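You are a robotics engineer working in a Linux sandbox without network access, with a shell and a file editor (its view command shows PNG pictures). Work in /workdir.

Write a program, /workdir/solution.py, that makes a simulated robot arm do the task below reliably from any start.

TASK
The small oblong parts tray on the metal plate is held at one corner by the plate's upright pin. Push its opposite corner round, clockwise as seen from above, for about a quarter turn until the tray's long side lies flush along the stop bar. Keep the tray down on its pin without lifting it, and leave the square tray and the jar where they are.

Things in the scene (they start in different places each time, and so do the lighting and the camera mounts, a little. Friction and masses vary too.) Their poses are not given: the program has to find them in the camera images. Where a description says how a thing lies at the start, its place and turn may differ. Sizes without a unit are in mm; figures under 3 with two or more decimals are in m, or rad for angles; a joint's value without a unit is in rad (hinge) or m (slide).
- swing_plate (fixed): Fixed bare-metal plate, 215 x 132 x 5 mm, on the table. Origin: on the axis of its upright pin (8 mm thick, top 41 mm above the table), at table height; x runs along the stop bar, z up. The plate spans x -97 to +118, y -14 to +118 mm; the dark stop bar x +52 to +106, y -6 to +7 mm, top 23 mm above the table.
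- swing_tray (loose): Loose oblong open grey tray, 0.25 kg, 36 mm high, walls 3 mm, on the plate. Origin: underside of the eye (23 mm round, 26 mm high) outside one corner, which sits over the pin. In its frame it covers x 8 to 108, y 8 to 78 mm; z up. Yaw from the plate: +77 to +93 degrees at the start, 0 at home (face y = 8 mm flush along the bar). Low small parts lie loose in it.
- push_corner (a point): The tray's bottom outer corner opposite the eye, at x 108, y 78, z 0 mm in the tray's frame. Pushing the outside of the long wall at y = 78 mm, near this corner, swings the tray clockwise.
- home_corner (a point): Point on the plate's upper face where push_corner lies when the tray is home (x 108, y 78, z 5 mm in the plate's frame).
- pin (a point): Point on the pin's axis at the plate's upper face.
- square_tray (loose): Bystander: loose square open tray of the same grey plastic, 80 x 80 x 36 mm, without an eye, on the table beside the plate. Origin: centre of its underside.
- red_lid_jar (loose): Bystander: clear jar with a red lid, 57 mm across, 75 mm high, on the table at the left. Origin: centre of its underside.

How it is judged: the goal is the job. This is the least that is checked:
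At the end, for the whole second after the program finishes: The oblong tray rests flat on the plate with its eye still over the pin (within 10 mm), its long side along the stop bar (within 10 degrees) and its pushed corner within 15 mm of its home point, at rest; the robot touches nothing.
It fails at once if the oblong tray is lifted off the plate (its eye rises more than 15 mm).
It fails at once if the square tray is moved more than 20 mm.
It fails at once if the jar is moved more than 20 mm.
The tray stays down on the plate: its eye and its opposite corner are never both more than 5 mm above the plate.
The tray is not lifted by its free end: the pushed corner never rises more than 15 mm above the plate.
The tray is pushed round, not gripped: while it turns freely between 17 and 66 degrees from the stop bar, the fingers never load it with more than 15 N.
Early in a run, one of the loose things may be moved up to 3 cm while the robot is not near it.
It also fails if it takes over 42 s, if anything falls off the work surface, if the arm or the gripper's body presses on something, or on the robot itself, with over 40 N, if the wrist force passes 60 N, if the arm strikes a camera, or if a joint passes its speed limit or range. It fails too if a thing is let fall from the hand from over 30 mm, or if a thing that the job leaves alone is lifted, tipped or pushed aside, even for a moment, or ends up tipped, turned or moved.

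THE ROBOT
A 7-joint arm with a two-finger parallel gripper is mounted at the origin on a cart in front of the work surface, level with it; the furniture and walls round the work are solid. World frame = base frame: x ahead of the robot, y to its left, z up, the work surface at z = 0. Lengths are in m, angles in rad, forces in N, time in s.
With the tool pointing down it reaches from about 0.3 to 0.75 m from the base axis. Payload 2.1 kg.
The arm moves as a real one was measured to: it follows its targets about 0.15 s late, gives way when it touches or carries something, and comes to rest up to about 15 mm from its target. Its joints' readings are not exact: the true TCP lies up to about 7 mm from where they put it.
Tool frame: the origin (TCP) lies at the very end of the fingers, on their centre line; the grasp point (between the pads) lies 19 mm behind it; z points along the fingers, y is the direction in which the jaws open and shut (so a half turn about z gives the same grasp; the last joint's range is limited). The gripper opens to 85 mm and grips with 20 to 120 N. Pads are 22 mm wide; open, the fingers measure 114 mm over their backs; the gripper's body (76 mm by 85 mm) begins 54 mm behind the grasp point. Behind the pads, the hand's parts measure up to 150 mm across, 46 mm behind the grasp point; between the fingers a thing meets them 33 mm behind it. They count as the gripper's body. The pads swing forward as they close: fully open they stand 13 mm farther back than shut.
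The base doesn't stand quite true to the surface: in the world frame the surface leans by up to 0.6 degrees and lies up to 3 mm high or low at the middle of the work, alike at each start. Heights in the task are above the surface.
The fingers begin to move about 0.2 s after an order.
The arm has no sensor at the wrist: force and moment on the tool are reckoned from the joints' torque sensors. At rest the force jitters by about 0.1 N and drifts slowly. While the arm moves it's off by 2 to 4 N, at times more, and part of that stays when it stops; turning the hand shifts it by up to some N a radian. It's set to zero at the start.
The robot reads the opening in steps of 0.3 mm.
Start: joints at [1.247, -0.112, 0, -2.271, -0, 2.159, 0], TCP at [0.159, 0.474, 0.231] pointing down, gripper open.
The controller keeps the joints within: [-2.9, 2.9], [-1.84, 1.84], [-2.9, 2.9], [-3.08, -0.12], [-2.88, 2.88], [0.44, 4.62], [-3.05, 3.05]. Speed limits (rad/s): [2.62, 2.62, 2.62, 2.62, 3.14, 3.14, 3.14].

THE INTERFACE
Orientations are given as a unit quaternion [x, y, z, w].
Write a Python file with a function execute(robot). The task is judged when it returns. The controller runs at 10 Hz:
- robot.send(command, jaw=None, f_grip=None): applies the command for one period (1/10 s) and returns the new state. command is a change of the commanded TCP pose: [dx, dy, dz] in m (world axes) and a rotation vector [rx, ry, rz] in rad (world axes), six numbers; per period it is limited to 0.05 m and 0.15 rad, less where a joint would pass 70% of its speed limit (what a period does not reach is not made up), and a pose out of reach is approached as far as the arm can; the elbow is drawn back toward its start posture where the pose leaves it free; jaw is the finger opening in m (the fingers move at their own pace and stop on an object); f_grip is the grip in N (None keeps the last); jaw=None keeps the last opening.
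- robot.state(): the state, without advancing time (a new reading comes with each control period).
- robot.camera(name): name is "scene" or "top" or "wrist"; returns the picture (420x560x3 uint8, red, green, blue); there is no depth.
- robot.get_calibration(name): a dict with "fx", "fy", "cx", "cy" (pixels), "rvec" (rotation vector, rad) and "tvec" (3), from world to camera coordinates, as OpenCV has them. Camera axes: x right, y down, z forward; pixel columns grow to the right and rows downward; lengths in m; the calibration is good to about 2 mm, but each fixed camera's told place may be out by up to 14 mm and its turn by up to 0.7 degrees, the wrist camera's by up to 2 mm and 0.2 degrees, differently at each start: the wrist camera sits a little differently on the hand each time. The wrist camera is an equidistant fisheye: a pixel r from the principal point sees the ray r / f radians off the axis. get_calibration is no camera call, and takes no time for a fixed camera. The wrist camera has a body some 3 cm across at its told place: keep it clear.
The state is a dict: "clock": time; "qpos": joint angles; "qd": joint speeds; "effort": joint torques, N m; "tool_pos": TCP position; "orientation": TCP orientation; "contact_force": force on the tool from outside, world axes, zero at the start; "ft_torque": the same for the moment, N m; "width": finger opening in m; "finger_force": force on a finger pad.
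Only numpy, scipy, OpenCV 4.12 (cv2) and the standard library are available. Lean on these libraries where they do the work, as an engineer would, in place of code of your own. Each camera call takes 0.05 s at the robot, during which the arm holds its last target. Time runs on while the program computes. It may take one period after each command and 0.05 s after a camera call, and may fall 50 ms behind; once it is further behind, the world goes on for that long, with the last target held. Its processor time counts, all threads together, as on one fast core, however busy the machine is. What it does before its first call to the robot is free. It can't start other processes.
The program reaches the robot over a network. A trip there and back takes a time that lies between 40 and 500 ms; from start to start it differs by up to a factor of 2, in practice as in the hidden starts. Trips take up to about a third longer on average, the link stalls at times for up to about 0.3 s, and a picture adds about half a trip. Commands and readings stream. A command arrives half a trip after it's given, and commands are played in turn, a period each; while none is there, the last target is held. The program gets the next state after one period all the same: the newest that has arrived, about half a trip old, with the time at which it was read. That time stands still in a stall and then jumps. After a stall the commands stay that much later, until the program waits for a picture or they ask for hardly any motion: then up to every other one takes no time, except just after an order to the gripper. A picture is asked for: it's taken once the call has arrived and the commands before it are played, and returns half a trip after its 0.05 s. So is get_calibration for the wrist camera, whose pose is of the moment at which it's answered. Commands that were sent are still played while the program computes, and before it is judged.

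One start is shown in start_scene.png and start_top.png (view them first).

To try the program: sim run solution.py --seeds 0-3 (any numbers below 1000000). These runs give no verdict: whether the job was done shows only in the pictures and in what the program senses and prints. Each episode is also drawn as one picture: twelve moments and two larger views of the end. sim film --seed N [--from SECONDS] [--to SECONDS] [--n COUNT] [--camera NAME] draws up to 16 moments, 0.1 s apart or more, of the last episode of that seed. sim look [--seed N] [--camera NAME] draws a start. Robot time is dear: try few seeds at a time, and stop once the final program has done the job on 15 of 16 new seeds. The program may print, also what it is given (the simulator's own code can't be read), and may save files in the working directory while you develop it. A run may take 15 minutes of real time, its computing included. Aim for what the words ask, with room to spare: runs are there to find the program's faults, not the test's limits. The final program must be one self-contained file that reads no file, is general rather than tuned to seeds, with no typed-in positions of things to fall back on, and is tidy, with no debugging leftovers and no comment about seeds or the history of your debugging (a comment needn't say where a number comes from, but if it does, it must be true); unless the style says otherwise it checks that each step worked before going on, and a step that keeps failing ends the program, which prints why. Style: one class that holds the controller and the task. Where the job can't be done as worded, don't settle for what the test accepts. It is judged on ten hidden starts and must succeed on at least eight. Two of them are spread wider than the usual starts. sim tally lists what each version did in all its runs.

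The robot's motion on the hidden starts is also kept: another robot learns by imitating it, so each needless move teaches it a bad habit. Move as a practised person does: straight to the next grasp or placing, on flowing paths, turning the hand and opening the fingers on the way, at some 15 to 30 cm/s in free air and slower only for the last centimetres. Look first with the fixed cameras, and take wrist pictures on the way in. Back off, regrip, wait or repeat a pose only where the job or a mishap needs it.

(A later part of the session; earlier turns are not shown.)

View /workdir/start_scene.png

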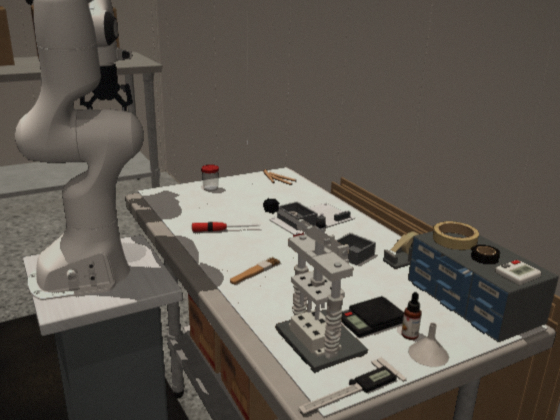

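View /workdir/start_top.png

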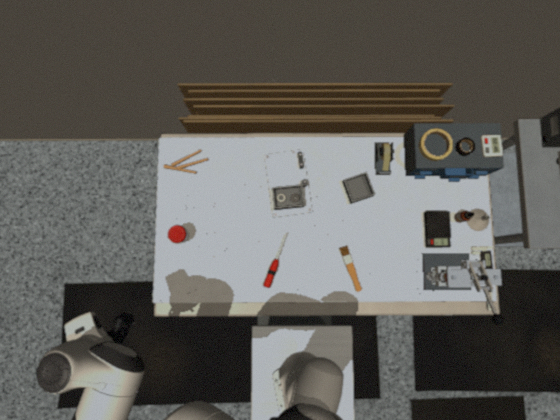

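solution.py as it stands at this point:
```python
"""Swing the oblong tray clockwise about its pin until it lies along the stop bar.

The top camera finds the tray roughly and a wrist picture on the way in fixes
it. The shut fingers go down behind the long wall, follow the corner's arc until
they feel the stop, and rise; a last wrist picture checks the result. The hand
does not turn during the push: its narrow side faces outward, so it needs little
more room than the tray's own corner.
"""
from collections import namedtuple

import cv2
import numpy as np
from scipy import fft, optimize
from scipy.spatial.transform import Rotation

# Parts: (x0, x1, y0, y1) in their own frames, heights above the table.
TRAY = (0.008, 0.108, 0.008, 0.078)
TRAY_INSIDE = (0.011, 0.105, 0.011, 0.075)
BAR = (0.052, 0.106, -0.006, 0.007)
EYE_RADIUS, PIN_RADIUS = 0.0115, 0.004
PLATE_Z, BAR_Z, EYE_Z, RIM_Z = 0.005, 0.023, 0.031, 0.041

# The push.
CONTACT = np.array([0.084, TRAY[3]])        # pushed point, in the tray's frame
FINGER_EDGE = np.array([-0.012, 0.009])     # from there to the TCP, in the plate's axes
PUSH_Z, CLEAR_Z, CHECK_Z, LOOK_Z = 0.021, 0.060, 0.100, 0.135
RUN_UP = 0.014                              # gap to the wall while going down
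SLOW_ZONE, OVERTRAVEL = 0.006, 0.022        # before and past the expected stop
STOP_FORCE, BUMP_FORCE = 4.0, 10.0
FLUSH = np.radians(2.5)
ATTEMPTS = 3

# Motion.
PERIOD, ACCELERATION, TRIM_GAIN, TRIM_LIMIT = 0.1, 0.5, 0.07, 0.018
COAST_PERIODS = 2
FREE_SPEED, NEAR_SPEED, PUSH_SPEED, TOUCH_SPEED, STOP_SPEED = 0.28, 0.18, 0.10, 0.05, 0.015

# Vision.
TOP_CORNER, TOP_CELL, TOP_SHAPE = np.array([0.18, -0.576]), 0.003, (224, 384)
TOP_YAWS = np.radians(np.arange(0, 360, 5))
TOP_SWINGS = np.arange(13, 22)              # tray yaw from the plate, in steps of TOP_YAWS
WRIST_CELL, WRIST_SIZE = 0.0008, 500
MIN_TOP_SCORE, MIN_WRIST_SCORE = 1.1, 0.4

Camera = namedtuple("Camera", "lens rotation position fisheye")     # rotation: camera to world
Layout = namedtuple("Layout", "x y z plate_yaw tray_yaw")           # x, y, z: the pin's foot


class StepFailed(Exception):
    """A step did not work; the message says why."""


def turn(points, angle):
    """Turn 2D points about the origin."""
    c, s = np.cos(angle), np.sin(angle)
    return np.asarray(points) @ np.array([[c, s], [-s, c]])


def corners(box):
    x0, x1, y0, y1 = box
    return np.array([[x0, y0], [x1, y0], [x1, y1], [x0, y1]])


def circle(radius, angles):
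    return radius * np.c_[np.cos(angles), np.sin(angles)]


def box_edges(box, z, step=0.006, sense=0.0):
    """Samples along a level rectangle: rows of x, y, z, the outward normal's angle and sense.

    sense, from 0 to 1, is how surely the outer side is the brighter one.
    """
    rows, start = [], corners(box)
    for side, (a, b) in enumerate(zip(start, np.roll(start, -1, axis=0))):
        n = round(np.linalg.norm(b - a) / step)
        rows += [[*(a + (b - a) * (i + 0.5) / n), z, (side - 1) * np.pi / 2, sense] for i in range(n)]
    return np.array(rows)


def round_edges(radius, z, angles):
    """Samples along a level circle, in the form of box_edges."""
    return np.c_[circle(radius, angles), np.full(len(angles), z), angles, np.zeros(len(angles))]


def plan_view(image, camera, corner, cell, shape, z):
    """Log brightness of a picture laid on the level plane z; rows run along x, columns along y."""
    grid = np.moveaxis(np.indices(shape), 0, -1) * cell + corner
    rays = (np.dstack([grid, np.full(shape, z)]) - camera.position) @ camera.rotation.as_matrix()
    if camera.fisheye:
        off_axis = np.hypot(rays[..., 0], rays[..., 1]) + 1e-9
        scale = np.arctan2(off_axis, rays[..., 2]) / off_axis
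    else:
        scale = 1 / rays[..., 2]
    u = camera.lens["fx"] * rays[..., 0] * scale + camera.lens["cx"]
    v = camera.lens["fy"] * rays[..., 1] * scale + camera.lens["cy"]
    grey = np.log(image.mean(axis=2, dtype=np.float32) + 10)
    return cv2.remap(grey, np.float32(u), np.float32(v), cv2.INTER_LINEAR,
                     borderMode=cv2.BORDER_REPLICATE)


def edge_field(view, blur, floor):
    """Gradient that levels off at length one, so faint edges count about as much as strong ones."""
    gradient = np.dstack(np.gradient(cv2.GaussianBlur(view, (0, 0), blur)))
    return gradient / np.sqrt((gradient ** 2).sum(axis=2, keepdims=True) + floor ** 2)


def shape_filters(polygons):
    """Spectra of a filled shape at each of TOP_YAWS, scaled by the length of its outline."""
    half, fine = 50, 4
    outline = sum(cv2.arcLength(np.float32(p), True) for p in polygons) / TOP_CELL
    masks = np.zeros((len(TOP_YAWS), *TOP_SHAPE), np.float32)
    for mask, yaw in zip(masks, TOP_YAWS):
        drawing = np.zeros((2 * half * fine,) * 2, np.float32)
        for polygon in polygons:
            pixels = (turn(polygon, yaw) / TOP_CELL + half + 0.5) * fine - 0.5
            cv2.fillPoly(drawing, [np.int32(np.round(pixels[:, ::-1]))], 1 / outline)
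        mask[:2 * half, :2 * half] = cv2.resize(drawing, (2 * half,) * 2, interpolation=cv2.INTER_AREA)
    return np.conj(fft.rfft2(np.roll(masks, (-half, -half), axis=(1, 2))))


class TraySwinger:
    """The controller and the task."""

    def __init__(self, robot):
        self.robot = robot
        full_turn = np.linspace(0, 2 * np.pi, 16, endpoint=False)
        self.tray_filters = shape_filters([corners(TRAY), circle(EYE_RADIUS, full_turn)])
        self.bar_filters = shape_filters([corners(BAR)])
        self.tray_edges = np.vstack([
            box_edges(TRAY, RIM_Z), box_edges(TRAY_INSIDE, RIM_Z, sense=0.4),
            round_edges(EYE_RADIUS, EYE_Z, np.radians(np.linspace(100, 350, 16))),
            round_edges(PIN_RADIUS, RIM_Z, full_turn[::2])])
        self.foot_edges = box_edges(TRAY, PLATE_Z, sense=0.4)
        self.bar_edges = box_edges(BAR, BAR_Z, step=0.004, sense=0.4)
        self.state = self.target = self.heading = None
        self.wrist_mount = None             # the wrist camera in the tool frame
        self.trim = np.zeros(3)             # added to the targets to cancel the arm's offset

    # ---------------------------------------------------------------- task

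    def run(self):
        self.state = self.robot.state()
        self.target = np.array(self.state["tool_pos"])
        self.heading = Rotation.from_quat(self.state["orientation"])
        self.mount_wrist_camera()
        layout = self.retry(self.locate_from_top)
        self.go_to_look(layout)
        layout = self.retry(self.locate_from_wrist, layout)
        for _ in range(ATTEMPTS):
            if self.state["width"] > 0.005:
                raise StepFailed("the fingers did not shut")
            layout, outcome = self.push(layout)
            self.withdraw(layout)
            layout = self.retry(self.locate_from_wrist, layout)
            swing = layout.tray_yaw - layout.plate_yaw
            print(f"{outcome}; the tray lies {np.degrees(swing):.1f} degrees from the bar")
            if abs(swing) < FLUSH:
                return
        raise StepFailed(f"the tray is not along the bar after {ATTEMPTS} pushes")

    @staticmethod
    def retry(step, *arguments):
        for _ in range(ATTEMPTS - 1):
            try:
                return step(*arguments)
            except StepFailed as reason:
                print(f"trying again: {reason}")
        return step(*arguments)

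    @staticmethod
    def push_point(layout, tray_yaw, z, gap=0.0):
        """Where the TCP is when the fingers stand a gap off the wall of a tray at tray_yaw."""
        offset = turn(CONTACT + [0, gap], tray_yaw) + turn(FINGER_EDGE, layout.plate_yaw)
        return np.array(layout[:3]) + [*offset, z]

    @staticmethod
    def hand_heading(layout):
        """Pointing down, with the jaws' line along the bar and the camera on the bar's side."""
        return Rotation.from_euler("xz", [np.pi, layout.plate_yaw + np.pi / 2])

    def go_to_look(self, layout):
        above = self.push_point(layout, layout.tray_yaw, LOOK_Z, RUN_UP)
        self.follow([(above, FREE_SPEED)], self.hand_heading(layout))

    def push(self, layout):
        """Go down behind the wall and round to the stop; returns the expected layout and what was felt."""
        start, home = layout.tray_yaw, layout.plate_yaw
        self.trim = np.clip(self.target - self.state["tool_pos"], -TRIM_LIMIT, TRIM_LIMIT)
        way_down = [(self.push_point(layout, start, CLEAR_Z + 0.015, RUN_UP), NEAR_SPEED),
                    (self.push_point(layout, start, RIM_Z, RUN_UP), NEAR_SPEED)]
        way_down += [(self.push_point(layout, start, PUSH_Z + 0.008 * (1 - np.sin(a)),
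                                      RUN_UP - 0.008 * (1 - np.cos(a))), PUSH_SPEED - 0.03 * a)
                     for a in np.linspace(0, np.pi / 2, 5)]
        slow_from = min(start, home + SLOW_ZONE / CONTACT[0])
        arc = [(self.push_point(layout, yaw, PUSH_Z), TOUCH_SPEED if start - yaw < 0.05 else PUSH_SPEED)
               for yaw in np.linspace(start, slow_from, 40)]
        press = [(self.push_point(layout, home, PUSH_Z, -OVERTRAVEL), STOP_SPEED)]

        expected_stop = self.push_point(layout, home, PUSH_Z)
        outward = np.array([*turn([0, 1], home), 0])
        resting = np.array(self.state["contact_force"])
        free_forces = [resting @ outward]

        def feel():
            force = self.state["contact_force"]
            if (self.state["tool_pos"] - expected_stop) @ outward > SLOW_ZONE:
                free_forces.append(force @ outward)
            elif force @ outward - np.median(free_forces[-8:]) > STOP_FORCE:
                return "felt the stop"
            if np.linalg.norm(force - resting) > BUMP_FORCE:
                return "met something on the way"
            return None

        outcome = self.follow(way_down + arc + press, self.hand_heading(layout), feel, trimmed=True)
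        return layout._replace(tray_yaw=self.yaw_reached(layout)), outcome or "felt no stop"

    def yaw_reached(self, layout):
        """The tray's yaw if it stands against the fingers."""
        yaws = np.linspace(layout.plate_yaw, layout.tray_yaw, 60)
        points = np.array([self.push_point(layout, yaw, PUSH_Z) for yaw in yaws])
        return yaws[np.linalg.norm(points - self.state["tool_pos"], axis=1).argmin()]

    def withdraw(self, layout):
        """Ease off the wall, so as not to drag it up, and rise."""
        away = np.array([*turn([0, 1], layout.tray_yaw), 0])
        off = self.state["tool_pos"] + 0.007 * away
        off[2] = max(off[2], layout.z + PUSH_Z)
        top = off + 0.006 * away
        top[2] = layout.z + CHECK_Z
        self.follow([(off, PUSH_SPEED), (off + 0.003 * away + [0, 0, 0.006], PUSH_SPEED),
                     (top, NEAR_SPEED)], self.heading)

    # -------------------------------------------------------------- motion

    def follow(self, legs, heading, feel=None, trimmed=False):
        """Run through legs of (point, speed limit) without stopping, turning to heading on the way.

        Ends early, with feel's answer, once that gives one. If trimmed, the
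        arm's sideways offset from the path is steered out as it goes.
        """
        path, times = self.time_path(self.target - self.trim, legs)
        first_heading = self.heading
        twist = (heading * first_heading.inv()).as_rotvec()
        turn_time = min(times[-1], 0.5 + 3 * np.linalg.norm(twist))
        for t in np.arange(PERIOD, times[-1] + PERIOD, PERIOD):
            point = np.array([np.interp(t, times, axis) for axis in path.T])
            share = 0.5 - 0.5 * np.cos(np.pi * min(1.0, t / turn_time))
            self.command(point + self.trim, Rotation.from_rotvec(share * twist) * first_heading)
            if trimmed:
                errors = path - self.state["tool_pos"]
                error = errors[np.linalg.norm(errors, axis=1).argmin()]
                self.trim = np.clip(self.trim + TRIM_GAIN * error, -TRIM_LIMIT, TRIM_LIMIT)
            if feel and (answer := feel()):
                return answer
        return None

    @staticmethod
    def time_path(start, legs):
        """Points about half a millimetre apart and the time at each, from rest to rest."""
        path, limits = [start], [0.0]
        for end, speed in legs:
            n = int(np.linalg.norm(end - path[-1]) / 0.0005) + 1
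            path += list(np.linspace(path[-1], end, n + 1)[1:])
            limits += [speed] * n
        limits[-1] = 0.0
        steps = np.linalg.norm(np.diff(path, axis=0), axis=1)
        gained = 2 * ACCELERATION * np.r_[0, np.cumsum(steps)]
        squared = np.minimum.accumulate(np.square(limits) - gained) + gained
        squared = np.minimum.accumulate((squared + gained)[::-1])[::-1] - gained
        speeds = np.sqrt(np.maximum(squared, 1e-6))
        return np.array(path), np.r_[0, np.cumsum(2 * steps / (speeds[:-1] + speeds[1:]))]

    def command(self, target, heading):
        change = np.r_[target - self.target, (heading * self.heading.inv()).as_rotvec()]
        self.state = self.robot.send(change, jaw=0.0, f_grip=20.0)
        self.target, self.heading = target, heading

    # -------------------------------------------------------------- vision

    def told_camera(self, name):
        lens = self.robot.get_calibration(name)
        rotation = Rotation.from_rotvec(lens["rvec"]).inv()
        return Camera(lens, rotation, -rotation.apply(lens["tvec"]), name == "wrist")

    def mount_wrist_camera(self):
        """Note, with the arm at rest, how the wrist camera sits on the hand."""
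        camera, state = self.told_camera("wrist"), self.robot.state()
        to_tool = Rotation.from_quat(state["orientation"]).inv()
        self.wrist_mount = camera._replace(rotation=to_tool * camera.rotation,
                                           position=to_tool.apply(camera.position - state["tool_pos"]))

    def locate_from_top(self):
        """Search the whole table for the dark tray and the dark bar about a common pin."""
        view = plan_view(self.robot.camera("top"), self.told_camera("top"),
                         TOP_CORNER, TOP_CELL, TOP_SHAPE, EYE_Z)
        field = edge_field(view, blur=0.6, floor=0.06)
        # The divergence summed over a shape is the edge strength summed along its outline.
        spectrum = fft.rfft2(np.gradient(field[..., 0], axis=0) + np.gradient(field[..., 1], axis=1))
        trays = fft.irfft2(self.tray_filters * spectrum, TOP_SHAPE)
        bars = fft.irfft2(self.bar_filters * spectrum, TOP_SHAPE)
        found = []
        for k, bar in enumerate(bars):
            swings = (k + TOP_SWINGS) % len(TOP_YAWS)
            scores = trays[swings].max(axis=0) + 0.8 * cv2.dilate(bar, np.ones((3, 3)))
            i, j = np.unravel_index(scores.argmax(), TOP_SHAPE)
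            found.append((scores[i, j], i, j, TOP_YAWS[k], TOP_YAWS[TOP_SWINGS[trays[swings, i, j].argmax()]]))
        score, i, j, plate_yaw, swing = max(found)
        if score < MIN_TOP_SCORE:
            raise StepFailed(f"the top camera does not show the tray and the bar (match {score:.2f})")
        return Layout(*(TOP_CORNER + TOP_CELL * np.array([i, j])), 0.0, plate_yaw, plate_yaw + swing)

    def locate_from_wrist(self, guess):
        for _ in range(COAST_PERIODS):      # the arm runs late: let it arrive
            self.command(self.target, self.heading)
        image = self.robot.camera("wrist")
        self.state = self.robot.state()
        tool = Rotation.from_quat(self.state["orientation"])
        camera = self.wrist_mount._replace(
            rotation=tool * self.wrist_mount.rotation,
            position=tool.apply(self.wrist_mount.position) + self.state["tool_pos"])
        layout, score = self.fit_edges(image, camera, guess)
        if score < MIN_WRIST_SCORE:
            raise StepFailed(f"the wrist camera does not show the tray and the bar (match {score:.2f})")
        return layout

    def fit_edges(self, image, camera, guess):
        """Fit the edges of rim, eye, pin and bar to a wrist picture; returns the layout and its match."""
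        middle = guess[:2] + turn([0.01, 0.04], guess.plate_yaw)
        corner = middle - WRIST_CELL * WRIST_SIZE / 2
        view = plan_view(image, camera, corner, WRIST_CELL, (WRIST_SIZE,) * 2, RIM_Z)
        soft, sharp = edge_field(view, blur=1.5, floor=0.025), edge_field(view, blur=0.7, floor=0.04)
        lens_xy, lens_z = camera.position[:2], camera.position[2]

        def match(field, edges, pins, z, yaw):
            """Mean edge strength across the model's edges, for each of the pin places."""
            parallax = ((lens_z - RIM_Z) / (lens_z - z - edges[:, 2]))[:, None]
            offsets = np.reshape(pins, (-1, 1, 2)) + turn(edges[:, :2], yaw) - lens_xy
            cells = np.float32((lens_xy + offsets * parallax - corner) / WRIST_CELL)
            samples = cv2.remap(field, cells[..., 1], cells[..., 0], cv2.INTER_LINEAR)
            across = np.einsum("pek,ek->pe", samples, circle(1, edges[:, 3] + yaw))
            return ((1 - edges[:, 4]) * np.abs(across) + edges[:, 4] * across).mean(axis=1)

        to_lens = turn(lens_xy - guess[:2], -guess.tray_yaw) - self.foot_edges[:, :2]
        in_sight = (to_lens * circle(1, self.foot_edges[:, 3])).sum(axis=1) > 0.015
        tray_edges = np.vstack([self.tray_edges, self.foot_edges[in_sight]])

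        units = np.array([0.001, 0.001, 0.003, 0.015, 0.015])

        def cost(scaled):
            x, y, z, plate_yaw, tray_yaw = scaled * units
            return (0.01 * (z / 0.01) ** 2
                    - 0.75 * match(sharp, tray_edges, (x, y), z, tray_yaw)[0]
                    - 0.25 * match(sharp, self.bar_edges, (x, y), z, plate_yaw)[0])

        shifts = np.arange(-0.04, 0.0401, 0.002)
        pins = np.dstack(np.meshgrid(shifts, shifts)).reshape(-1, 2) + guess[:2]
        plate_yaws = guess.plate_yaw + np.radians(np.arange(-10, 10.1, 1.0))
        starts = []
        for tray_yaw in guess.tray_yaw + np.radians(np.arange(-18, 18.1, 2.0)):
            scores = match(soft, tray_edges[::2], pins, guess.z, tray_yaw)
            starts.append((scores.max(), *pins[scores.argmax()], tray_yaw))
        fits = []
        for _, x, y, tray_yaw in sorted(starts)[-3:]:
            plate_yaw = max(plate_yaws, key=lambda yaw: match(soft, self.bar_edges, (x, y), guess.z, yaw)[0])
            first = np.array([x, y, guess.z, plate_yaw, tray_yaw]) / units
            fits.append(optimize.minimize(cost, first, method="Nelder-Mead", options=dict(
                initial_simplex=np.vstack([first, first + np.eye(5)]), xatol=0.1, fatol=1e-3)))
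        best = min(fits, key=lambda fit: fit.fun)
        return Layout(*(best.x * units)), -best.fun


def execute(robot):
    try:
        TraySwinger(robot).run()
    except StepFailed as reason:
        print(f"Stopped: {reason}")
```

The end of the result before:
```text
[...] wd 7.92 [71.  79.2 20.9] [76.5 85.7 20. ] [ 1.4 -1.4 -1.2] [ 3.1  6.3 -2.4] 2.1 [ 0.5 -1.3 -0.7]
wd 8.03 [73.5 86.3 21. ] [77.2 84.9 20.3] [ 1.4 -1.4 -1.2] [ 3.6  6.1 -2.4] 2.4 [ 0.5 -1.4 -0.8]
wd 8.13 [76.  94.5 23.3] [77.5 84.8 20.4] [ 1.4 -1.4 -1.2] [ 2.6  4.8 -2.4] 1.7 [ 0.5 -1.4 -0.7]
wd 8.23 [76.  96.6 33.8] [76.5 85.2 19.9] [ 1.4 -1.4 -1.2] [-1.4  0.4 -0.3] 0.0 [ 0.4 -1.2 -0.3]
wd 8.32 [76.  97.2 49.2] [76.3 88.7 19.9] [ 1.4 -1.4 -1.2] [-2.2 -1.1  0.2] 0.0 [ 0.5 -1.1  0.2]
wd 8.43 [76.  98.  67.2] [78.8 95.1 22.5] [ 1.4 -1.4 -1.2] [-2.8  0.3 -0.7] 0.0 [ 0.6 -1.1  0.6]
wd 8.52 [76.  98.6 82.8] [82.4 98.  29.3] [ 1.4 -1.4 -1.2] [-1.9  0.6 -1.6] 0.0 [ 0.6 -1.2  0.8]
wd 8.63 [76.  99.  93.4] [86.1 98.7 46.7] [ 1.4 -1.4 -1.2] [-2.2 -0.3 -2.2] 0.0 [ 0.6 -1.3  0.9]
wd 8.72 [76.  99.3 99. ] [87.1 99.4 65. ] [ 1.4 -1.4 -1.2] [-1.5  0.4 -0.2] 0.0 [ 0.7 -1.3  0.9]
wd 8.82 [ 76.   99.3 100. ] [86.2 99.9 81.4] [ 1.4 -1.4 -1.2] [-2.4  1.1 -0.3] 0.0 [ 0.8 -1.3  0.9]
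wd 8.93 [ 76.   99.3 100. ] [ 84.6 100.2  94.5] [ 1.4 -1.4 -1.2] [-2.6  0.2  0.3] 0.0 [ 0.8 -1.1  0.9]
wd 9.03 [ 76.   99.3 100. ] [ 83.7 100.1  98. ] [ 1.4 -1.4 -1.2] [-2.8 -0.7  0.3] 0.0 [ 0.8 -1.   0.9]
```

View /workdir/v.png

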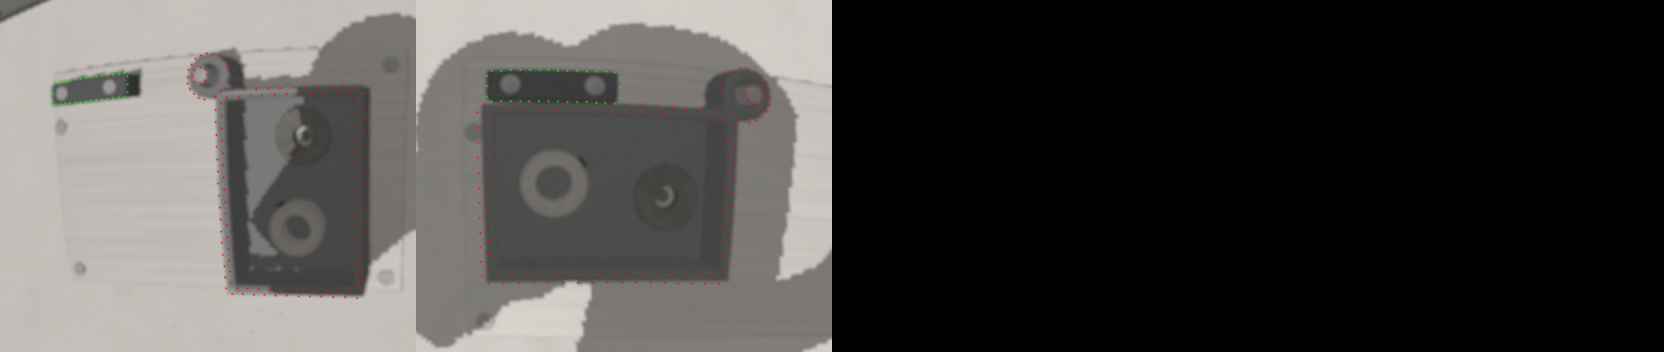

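```bash
cd /workdir; python3 - <<'E'
s=open('solution.py').read()
def rep(a,b):
    global s
    assert a in s,a
    s=s.replace(a,b)
rep('''CONTACT = np.array([0.084, TRAY[3]])        # pushed point, in the tray's frame
FINGER_EDGE = np.array([-0.012, 0.009])     # from there to the TCP, in the plate's axes
''','''CONTACT = np.array([0.085, TRAY[3]])        # pushed point at the stop, in the tray's frame
CONTACT_DRIFT = 0.003                       # m per rad toward the corner, so the pads cannot wedge
FINGER_EDGE = np.array([-0.011, 0.007])     # from the pushed point to the TCP, in the plate's axes
''')
rep('''SLOW_ZONE, OVERTRAVEL = 0.006, 0.022        # before and past the expected stop
STOP_FORCE, BUMP_FORCE = 4.0, 10.0''','''SLOW_ZONE, OVERTRAVEL = np.radians([3, 12])     # before and past the expected stop
STOP_FORCE, BUMP_FORCE = 3.5, 10.0''')
rep('''        offset = turn(CONTACT + [0, gap], tray_yaw) + turn''','''        contact = CONTACT + [CONTACT_DRIFT * (layout.plate_yaw - tray_yaw), gap]
        offset = turn(contact, tray_yaw) + turn''')
rep('''        above = self.push_point(layout, layout.tray_yaw, LOOK_Z, RUN_UP)
        self.follow([(above, FREE_SPEED)], self.hand_heading(layout))
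''','''        """Cross the table in one curve that ends coming down over the start of the push."""
        end = self.push_point(layout, layout.tray_yaw, LOOK_Z, RUN_UP)
        bend = np.array([*end[:2], self.target[2]])
        curve = [((1 - u) ** 2 * self.target + 2 * u * (1 - u) * bend + u ** 2 * end, FREE_SPEED)
                 for u in np.linspace(0, 1, 30)[1:]]
        self.follow(curve, self.hand_heading(layout))
''')
rep("home + SLOW_ZONE / CONTACT[0])","home + SLOW_ZONE)")
rep('''        press = [(self.push_point(layout, home, PUSH_Z, -OVERTRAVEL), STOP_SPEED)]

        expected_stop = self.push_point(layout, home, PUSH_Z)
        outward = np.array([*turn([0, 1], home), 0])
''','''        press = [(self.push_point(layout, yaw, PUSH_Z), STOP_SPEED)
                 for yaw in np.linspace(slow_from, home - OVERTRAVEL, 6)[1:]]

        # Only a force against the swing tells of the bar; one along the radius comes from the pin.
        back = np.array([*turn(CONTACT, home + np.pi / 2), 0]) / np.linalg.norm(CONTACT)
        near_stop = self.push_point(layout, home + 2 * SLOW_ZONE, PUSH_Z)
''')
rep("free_forces = [resting @ outward]","free_forces = [resting @ back]")
rep('''(self.state["tool_pos"] - expected_stop) @ outward > SLOW_ZONE:
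                free_forces.append(force @ outward)
            elif force @ outward''','''(self.state["tool_pos"] - near_stop) @ back > 0:
                free_forces.append(force @ back)
            elif force @ back''')
open('solution.py','w').write(s)
E
cat >> sq.py <<'E'
import solution as S
L=S.Layout(0,0,0,0,1.5); P=np.array([S.TraySwinger.push_point(L,a,0)[:2]*1e3+[0,4] for a in np.linspace(1.6,0,60)])
def cl(j): return min((np.linalg.norm(np.maximum(abs(j-P)-b,0),axis=1)-28.5).min() for b in ([14.5,11],[20,19.5],[38,13.5]))
print(sorted([(round(cl(r[4]),1),r[1]) for r in res])[:10])
E
python3 sq.py | tail -1; cat solution.py hook.py > dev.py; sim run dev.py --seeds 65; sim run dev.py --seeds 26;  python3 an.py 2 v | grep -v '^push [34]'; sim tally
```

View /workdir/v.png

```text
[(np.float64(1.5), 65), (np.float64(8.4), 62), (np.float64(10.2), 77), (np.float64(17.5), 55), (np.float64(22.4), 7), (np.float64(23.5), 39), (np.float64(23.7), 67), (np.float64(25.4), 27), (np.float64(26.3), 1), (np.float64(30.4), 78)]
seed 65: ran (10.21 s, 0.52 s of it while the program computed)
  peaks (forces smoothed over 0.04 s; joint_speed as a share of its limit): {'wrist_N': 5.92, 'joint_speed': 0.27}
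  printed:
    felt the stop; the tray lies -0.1 degrees from the bar
    data/r_1799219569741.pkl
seed 65 drawn, picture: /workdir/pics/film_6_65.png
1 run
seed 26: ran (10.92 s, 0.49 s of it while the program computed)
  peaks (forces smoothed over 0.04 s; joint_speed as a share of its limit): {'wrist_N': 7.18, 'joint_speed': 0.29}
  printed:
    felt the stop; the tray lies -0.1 degrees from the bar
    data/r_1799219585838.pkl
seed 26 drawn, picture: /workdir/pics/film_7_26.png
1 run
data/r_1799219569741.pkl
   515.1 177.7 4.8 plate 357.2 tray 449.3 0.85 | guess 513.0 180.0 0.0 plate 355.0 tray 450.0 qd 0.103 t 2.6
   513.9 175.0 4.2 plate 355.8 tray 355.8 0.88 | guess 515.1 177.7 4.8 plate 357.2 tray 357.2 qd 0.007 t 8.7167
   end [80.1 84.2 20.6] Fmax 4.4 z min 19.5 z med 21.4 outer y 121.8
push 2.92 [-109.5   82.2  126.3] [-109.5   82.1  128.8] [1.1 2.9 1.4] [ 1.6 -0.4 -0.8] 0.0 [-1.4  0.5 -2.8]
push 5.12 [  8.2 119.3  21. ] [-13.2 121.8  23. ] [ 3.   3.2 -0.9] [ 0.5 -1.4 -0.3] 0.2 [ 0.2 -1.5 -0.8]
push 5.22 [ 18.  117.4  21. ] [ -3.4 121.8  22.5] [ 3.   3.1 -1.1] [ 1.2 -1.   1. ] 0.2 [ 0.2 -1.5 -0.9]
push 5.32 [ 27.6 114.6  21. ] [  3.9 121.5  21.8] [ 3.   3.  -1.2] [ 0.4 -0.7  0.7] 0.2 [ 0.2 -1.4 -0.9]
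push 5.4 [ 36.9 111.   21. ] [ 10.1 120.9  21.5] [ 3.   2.9 -1.2] [-0.3 -0.9  0.9] 0.2 [ 0.2 -1.4 -0.9]
push 5.51 [ 45.9 106.6  21. ] [ 20.1 118.8  21.7] [ 2.9  2.8 -1.3] [-0.1 -0.7  0.4] 0.2 [ 0.2 -1.4 -0.9]
push 5.62 [ 54.4 101.4  21. ] [ 30.9 115.1  21.7] [ 2.9  2.6 -1.3] [-0.4 -1.1  0.7] 0.2 [ 0.2 -1.4 -1. ]
push 5.72 [62.5 95.5 21. ] [ 40.6 111.   21.5] [ 2.8  2.5 -1.4] [ 0.3 -0.5  0.4] 0.2 [ 0.2 -1.4 -1. ]
push 5.82 [68.2 90.6 21. ] [ 49.6 106.5  21.3] [ 2.8  2.4 -1.4] [-1.  -0.6 -0.1] 0.2 [ 0.2 -1.3 -1.1]
push 5.92 [70.3 88.7 21. ] [ 58.1 101.3  21. ] [ 2.7  2.3 -1.4] [ 0.7 -1.7  0.5] 0.2 [ 0.2 -1.3 -1.1]
push 6.01 [71.3 87.6 21. ] [65.2 96.2 20.7] [ 2.7  2.2 -1.4] [ 1.3 -2.2 -0.3] 0.2 [ 0.3 -1.3 -1.1]
push 6.11 [72.4 86.6 21. ] [71.  91.5 20.3] [ 2.5  2.1 -1.4] [ 1.5 -2.1  1. ] 0.2 [ 0.3 -1.2 -1.1]
push 6.22 [73.5 85.5 21. ] [73.7 89.8 19.8] [ 2.4  2.  -1.4] [ 1.5 -2.2  0.7] 0.2 [ 0.4 -1.1 -1.2]
push 6.32 [74.5 84.4 21. ] [74.1 90.  19.5] [ 2.2  1.9 -1.3] [ 1.6 -2.4  0.6] 0.0 [ 0.5 -1.1 -1.2]
push 6.42 [75.5 83.3 21. ] [74.5 89.9 19.5] [ 2.1  1.7 -1.2] [ 1.2 -2.2  0.6] 0.0 [ 0.6 -1.  -1.2]
push 6.51 [76.5 82.2 21. ] [75.1 89.2 19.5] [ 1.9  1.5 -1. ] [ 0.7 -1.4  0.5] 0.2 [ 0.6 -1.  -1.2]
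push 6.61 [77.5 81.1 21. ] [75.9 88.  19.5] [ 1.7  1.3 -0.9] [ 0.6 -1.4  0.2] 0.2 [ 0.6 -1.  -1.2]
push 6.72 [78.5 80.  21. ] [76.9 86.5 19.5] [ 1.5  1.2 -0.8] [ 0.8 -1.   0.3] 0.2 [ 0.6 -1.  -1.2]
push 6.79 [79.4 78.8 21. ] [77.6 85.4 19.5] [ 1.3  1.  -0.7] [ 0.7 -1.   0.1] 0.2 [ 0.6 -1.  -1.2]
push 6.9 [80.4 77.6 21. ] [78.2 84.6 19.6] [ 1.2  0.9 -0.6] [ 0.2 -0.4  0.4] 0.2 [ 0.7 -1.  -1.2]
push 7.02 [81.3 76.5 21. ] [78.2 84.6 19.7] [ 1.   0.8 -0.5] [-0.4  0.8 -0. ] 1.0 [ 0.8 -0.9 -1.2]
push 7.11 [82.3 75.3 21. ] [78.3 84.5 19.7] [ 0.8  0.7 -0.4] [-0.8  1.6 -0. ] 1.3 [ 0.8 -0.9 -1.2]
push 7.21 [83.1 74.1 21. ] [78.7 84.5 19.9] [ 0.7  0.5 -0.4] [-0.9  1.8  0.1] 1.7 [ 0.9 -0.8 -1.2]
push 7.3 [84.  72.9 21. ] [79.2 84.4 20.1] [ 0.5  0.4 -0.3] [-1.3  2.9  0.3] 2.0 [ 1.  -0.8 -1.2]
wd 7.42 [83.5 75.5 20.9] [79.8 84.3 20.5] [ 0.3  0.3 -0.2] [-1.8  3.8  0.2] 2.4 [ 1.2 -0.8 -1.2]
wd 7.51 [81.5 82.9 21. ] [80.1 84.2 20.6] [ 0.3  0.3 -0.2] [-2.4  4.4  0.2] 2.8 [ 1.2 -0.8 -1.2]
wd 7.61 [79.2 91.9 22. ] [80.3 84.3 20.8] [ 0.3  0.3 -0.2] [-2.1  3.4  0.1] 2.3 [ 1.3 -0.8 -1.2]
wd 7.72 [79.2 94.6 31.9] [80.1 84.6 20.5] [ 0.3  0.3 -0.2] [-0.4 -0.4 -1. ] 0.6 [ 1.2 -0.8 -0.9]
wd 7.82 [79.2 95.2 46.6] [80.  87.1 20.5] [ 0.3  0.3 -0.2] [-0.4 -2.2 -1. ] 0.0 [ 1.1 -0.8 -0.5]
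wd 7.91 [79.2 95.9 64.6] [79.4 92.9 22.6] [ 0.3  0.3 -0.2] [ 0.4 -1.2 -0.2] 0.0 [ 1.3 -0.8  0.1]
wd 8.02 [79.2 96.6 80.8] [81.6 99.2 29.4] [ 0.3  0.3 -0.2] [-0.   0.  -1.2] 0.0 [ 1.4 -0.9  0.5]
wd 8.11 [79.2 97.1 92.2] [ 84.8 101.5  40.5] [ 0.3  0.3 -0.2] [ 1.7 -1.3 -1.8] 0.0 [ 1.4 -0.9  0.7]
wd 8.22 [79.2 97.3 98.5] [ 86.8 103.1  60.2] [ 0.3  0.3 -0.2] [ 2.4 -2.  -0.4] 0.0 [ 1.5 -0.9  0.8]
wd 8.32 [ 79.2  97.4 100. ] [ 86.6 103.5  79.4] [ 0.3  0.3 -0.2] [ 0.5 -1.8  0.1] 0.0 [ 1.5 -0.9  0.9]
wd 8.41 [ 79.2  97.4 100. ] [ 85.3 103.1  92.5] [ 0.3  0.3 -0.2] [-0.5 -1.9  0.3] 0.0 [ 1.5 -0.8  0.9]
wd 8.52 [ 79.2  97.4 100. ] [ 84.2 102.5  99.6] [ 0.3  0.3 -0.2] [-0.3 -1.   0.3] 0.0 [ 1.4 -0.7  0.9]
data/r_1799219585838.pkl
   617.3 -105.9 3.3 plate 8.3 tray 100.8 0.85 | guess 591.0 -96.0 0.0 plate 10.0 tray 100.0 qd 0.201 t 3.4917
   614.2 -107.1 0.5 plate 6.9 tray 6.8 0.85 | guess 617.3 -105.9 3.3 plate 8.3 tray 8.3 qd 0.013 t 9.425
   end [80.8 84.3 19.7] Fmax 6.7 z min 18.8 z med 22.4 outer y 122.3
push 5.08 [-81.9  93.8  21. ] [-93.5  84.8  24.1] [6.8 0.6 1.8] [-2.9  3.9  0.3] 1.9 [-0.4  0.8 -0.1]
push 5.16 [-74. 100.  21.] [-90.1  88.   24.2] [6.8 0.5 1.6] [-0.4  1.6 -1.7] 0.3 [-0.2  0.7  0.2]
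push 5.27 [-65.6 105.3  21. ] [-83.7  92.9  24.7] [6.8 0.4 1.3] [-0.5  1.  -1.4] 0.2 [-0.1  0.3  0.7]
push 5.37 [-56.7 110.   21. ] [-75.3  98.7  25. ] [6.9 0.4 1.1] [-1.1  0.9 -1.6] 0.2 [ 0.1 -0.1  1.1]
push 5.47 [-47.5 113.8  21. ] [-64.6 105.4  25.1] [6.9 0.4 0.8] [-0.9  1.2 -0.6] 0.2 [ 0.2 -0.6  1.2]
push 5.58 [-37.9 116.8  21. ] [-54.5 110.7  24.8] [6.9 0.5 0.5] [-0.6  1.8  0.5] 0.2 [ 0.2 -1.   1.1]
push 5.64 [-28.2 118.9  21. ] [-48.3 113.7  24.4] [6.9 0.5 0.2] [-0.7  2.1 -0.3] 0.2 [ 0.3 -1.1  1.1]
push 5.78 [-18.3 120.2  21. ] [-35.7 118.2  23.9] [6.9 0.5 0. ] [0.2 1.2 0.3] 0.2 [ 0.4 -1.1  1. ]
push 5.88 [ -8.3 120.6  21. ] [-26.1 120.4  23.8] [ 6.9  0.4 -0.2] [-0.7  0.8 -0.1] 0.1 [ 0.5 -1.2  0.9]
push 5.96 [  1.7 120.1  21. ] [-18.  121.6  23.7] [ 6.9  0.3 -0.4] [-0.6  0.9 -1.2] 0.1 [ 0.5 -1.2  0.9]
push 6.08 [ 11.6 118.7  21. ] [ -6.5 122.3  23.5] [ 6.9  0.2 -0.6] [-1.4  1.7 -0.9] 0.2 [ 0.5 -1.2  0.9]
push 6.17 [ 21.4 116.5  21. ] [  3.3 121.8  23.3] [ 7.   0.1 -0.8] [-0.5  1.8 -0.4] 0.2 [ 0.5 -1.2  0.9]
push 6.28 [ 30.9 113.4  21. ] [ 13.1 120.4  23.1] [ 7.   0.  -0.9] [-0.2  2.1  0.2] 0.2 [ 0.5 -1.2  0.9]
push 6.38 [ 40.1 109.5  21. ] [ 22.8 118.2  22.9] [ 6.9 -0.1 -1.1] [ 0.   1.6 -0.1] 0.2 [ 0.5 -1.2  0.9]
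push 6.47 [ 48.9 104.9  21. ] [ 32.2 115.1  22.7] [ 6.9 -0.3 -1.2] [-0.1  1.2 -1.4] 0.2 [ 0.5 -1.2  0.9]
push 6.58 [57.3 99.4 21. ] [ 41.4 111.1  22.5] [ 6.9 -0.4 -1.3] [-0.6  1.9 -0.9] 0.2 [ 0.5 -1.1  0.9]
push 6.67 [65.  93.5 21. ] [ 50.2 106.4  22.3] [ 6.8 -0.5 -1.4] [-0.2  1.8 -0.6] 0.2 [ 0.4 -1.1  0.8]
push 6.78 [69.3 89.6 21. ] [ 58.5 100.9  22.1] [ 6.8 -0.7 -1.5] [ 0.2  1.8 -0.8] 0.2 [ 0.4 -1.1  0.7]
push 6.88 [70.7 88.3 21. ] [66.3 95.  21.8] [ 6.7 -0.8 -1.6] [-0.4  2.3 -0.6] 0.2 [ 0.4 -1.1  0.5]
push 6.97 [71.7 87.3 21. ] [72.2 89.9 21. ] [ 6.6 -0.9 -1.6] [-0.1  1.3 -0.5] 0.2 [ 0.4 -1.   0.4]
push 7.08 [72.8 86.2 21. ] [75.5 87.4 19.8] [ 6.5 -1.  -1.6] [ 0.4  0.4 -0.8] 0.2 [ 0.4 -1.   0.4]
push 7.16 [73.8 85.2 21. ] [76.8 86.8 19. ] [ 6.4 -1.2 -1.6] [ 0.2  0.4 -0.3] 0.2 [ 0.4 -0.9  0.4]
push 7.28 [74.9 84.1 21. ] [77.8 86.4 18.8] [ 6.3 -1.4 -1.4] [-0.   0.5 -1.1] 0.2 [ 0.5 -0.8  0.6]
push 7.38 [75.9 82.9 21. ] [78.7 85.4 19. ] [ 6.1 -1.6 -1.3] [ 0.6  0.3 -1. ] 0.2 [ 0.5 -0.8  0.6]
push 7.47 [76.9 81.8 21. ] [79.2 84.8 19.1] [ 5.9 -1.8 -1.1] [-0.3  1.1 -0.4] 0.4 [ 0.5 -0.8  0.7]
push 7.57 [77.9 80.7 21. ] [79.2 84.7 19.1] [ 5.8 -2.  -1. ] [-0.7  1.9 -0.3] 1.0 [ 0.6 -0.6  0.7]
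push 7.67 [78.8 79.6 21. ] [79.5 84.7 19.2] [ 5.6 -2.2 -0.9] [-0.4  2.8 -0.5] 1.3 [ 0.8 -0.5  0.7]
push 7.78 [79.8 78.4 21. ] [80.  84.7 19.2] [ 5.4 -2.4 -0.7] [-1.   3.8 -0.3] 1.7 [ 0.9 -0.4  0.8]
push 7.87 [80.7 77.2 21. ] [80.3 84.6 19.4] [ 5.3 -2.6 -0.6] [-1.   4.8 -0.2] 2.0 [ 1.  -0.4  0.8]
push 7.97 [81.7 76.1 21. ] [80.8 84.5 19.6] [ 5.1 -2.9 -0.5] [-1.2  5.4 -0.5] 2.4 [ 1.1 -0.3  0.8]
push 8.07 [82.6 74.9 21. ] [80.8 84.4 19.6] [ 4.9 -3.1 -0.4] [-1.4  6.  -0.5] 2.7 [ 1.2 -0.1  0.8]
wd 8.18 [82.5 77.7 20.9] [80.8 84.3 19.7] [ 4.7 -3.4 -0.3] [-2.   6.7 -0.2] 3.1 [ 1.3 -0.   0.8]
wd 8.27 [81.6 85.2 21. ] [80.8 84.3 19.9] [ 4.7 -3.4 -0.3] [-2.3  6.6 -0.2] 3.1 [1.4 0.1 0.8]
wd 8.38 [80.8 93.1 24.4] [80.7 84.7 19.7] [ 4.7 -3.4 -0.3] [-1.8  3.5 -1.1] 1.7 [1.4 0.2 0.8]
wd 8.47 [80.8 94.8 35.3] [80.8 85.3 19.6] [ 4.7 -3.4 -0.3] [ 0.4  0.2 -1.1] 0.0 [1.1 0.2 0.8]
wd 8.57 [80.8 95.4 51.3] [83.1 88.2 21. ] [ 4.7 -3.4 -0.3] [ 0.9 -0.3 -1.5] 0.0 [1.  0.  0.9]
wd 8.68 [80.8 96.1 69.2] [88.2 91.8 26.2] [ 4.7 -3.4 -0.3] [-0.   0.8 -2.3] 0.0 [ 1.  -0.6  0.9]
wd 8.78 [80.8 96.8 84.3] [92.3 92.4 38.2] [ 4.7 -3.4 -0.3] [ 0.5  0.6 -2.2] 0.0 [ 0.9 -1.   0.9]
wd 8.88 [80.8 97.2 94.3] [94.2 92.5 57. ] [ 4.7 -3.4 -0.3] [ 0.2  1.2 -1.8] 0.0 [ 0.9 -1.2  0.9]
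wd 8.97 [80.8 97.4 99.3] [94.  92.9 75.6] [ 4.7 -3.4 -0.3] [ 0.3  1.1 -0.6] 0.0 [ 1.  -1.2  0.9]
wd 9.07 [ 80.8  97.4 100. ] [92.6 93.4 92.4] [ 4.7 -3.4 -0.3] [-0.1  1.2  0.2] 0.0 [ 1.  -1.1  0.9]
wd 9.18 [ 80.8  97.4 100. ] [91.4 93.8 99.3] [ 4.7 -3.4 -0.3] [ 0.2  1.5 -0.3] 0.0 [ 1.  -0.9  0.9]
wd 9.28 [ 80.8  97.4 100. ] [90.6 94.1 99.5] [ 4.7 -3.4 -0.3] [ 0.1  1.3 -1.1] 0.0 [ 0.9 -0.8  0.9]
version 1, probe0.py: 1 runs, on seeds 0; peak wrist force 0 N, highest fall 0 mm, largest shift of a thing to be left alone 0 mm
version 2, probe1.py: 3 runs, on seeds 8,20,25; peak wrist force 4 N, highest fall 0 mm, largest shift of a thing to be left alone 0 mm
version 3, dev.py: 1 runs, on seeds 0; peak wrist force 7 N, highest fall 0 mm, largest shift of a thing to be left alone 125 mm
version 4, dev.py: 2 runs, on seeds 26,65; peak wrist force 7 N, highest fall 0 mm, largest shift of a thing to be left alone 135 mm
The program as it stands hasn't run.
```

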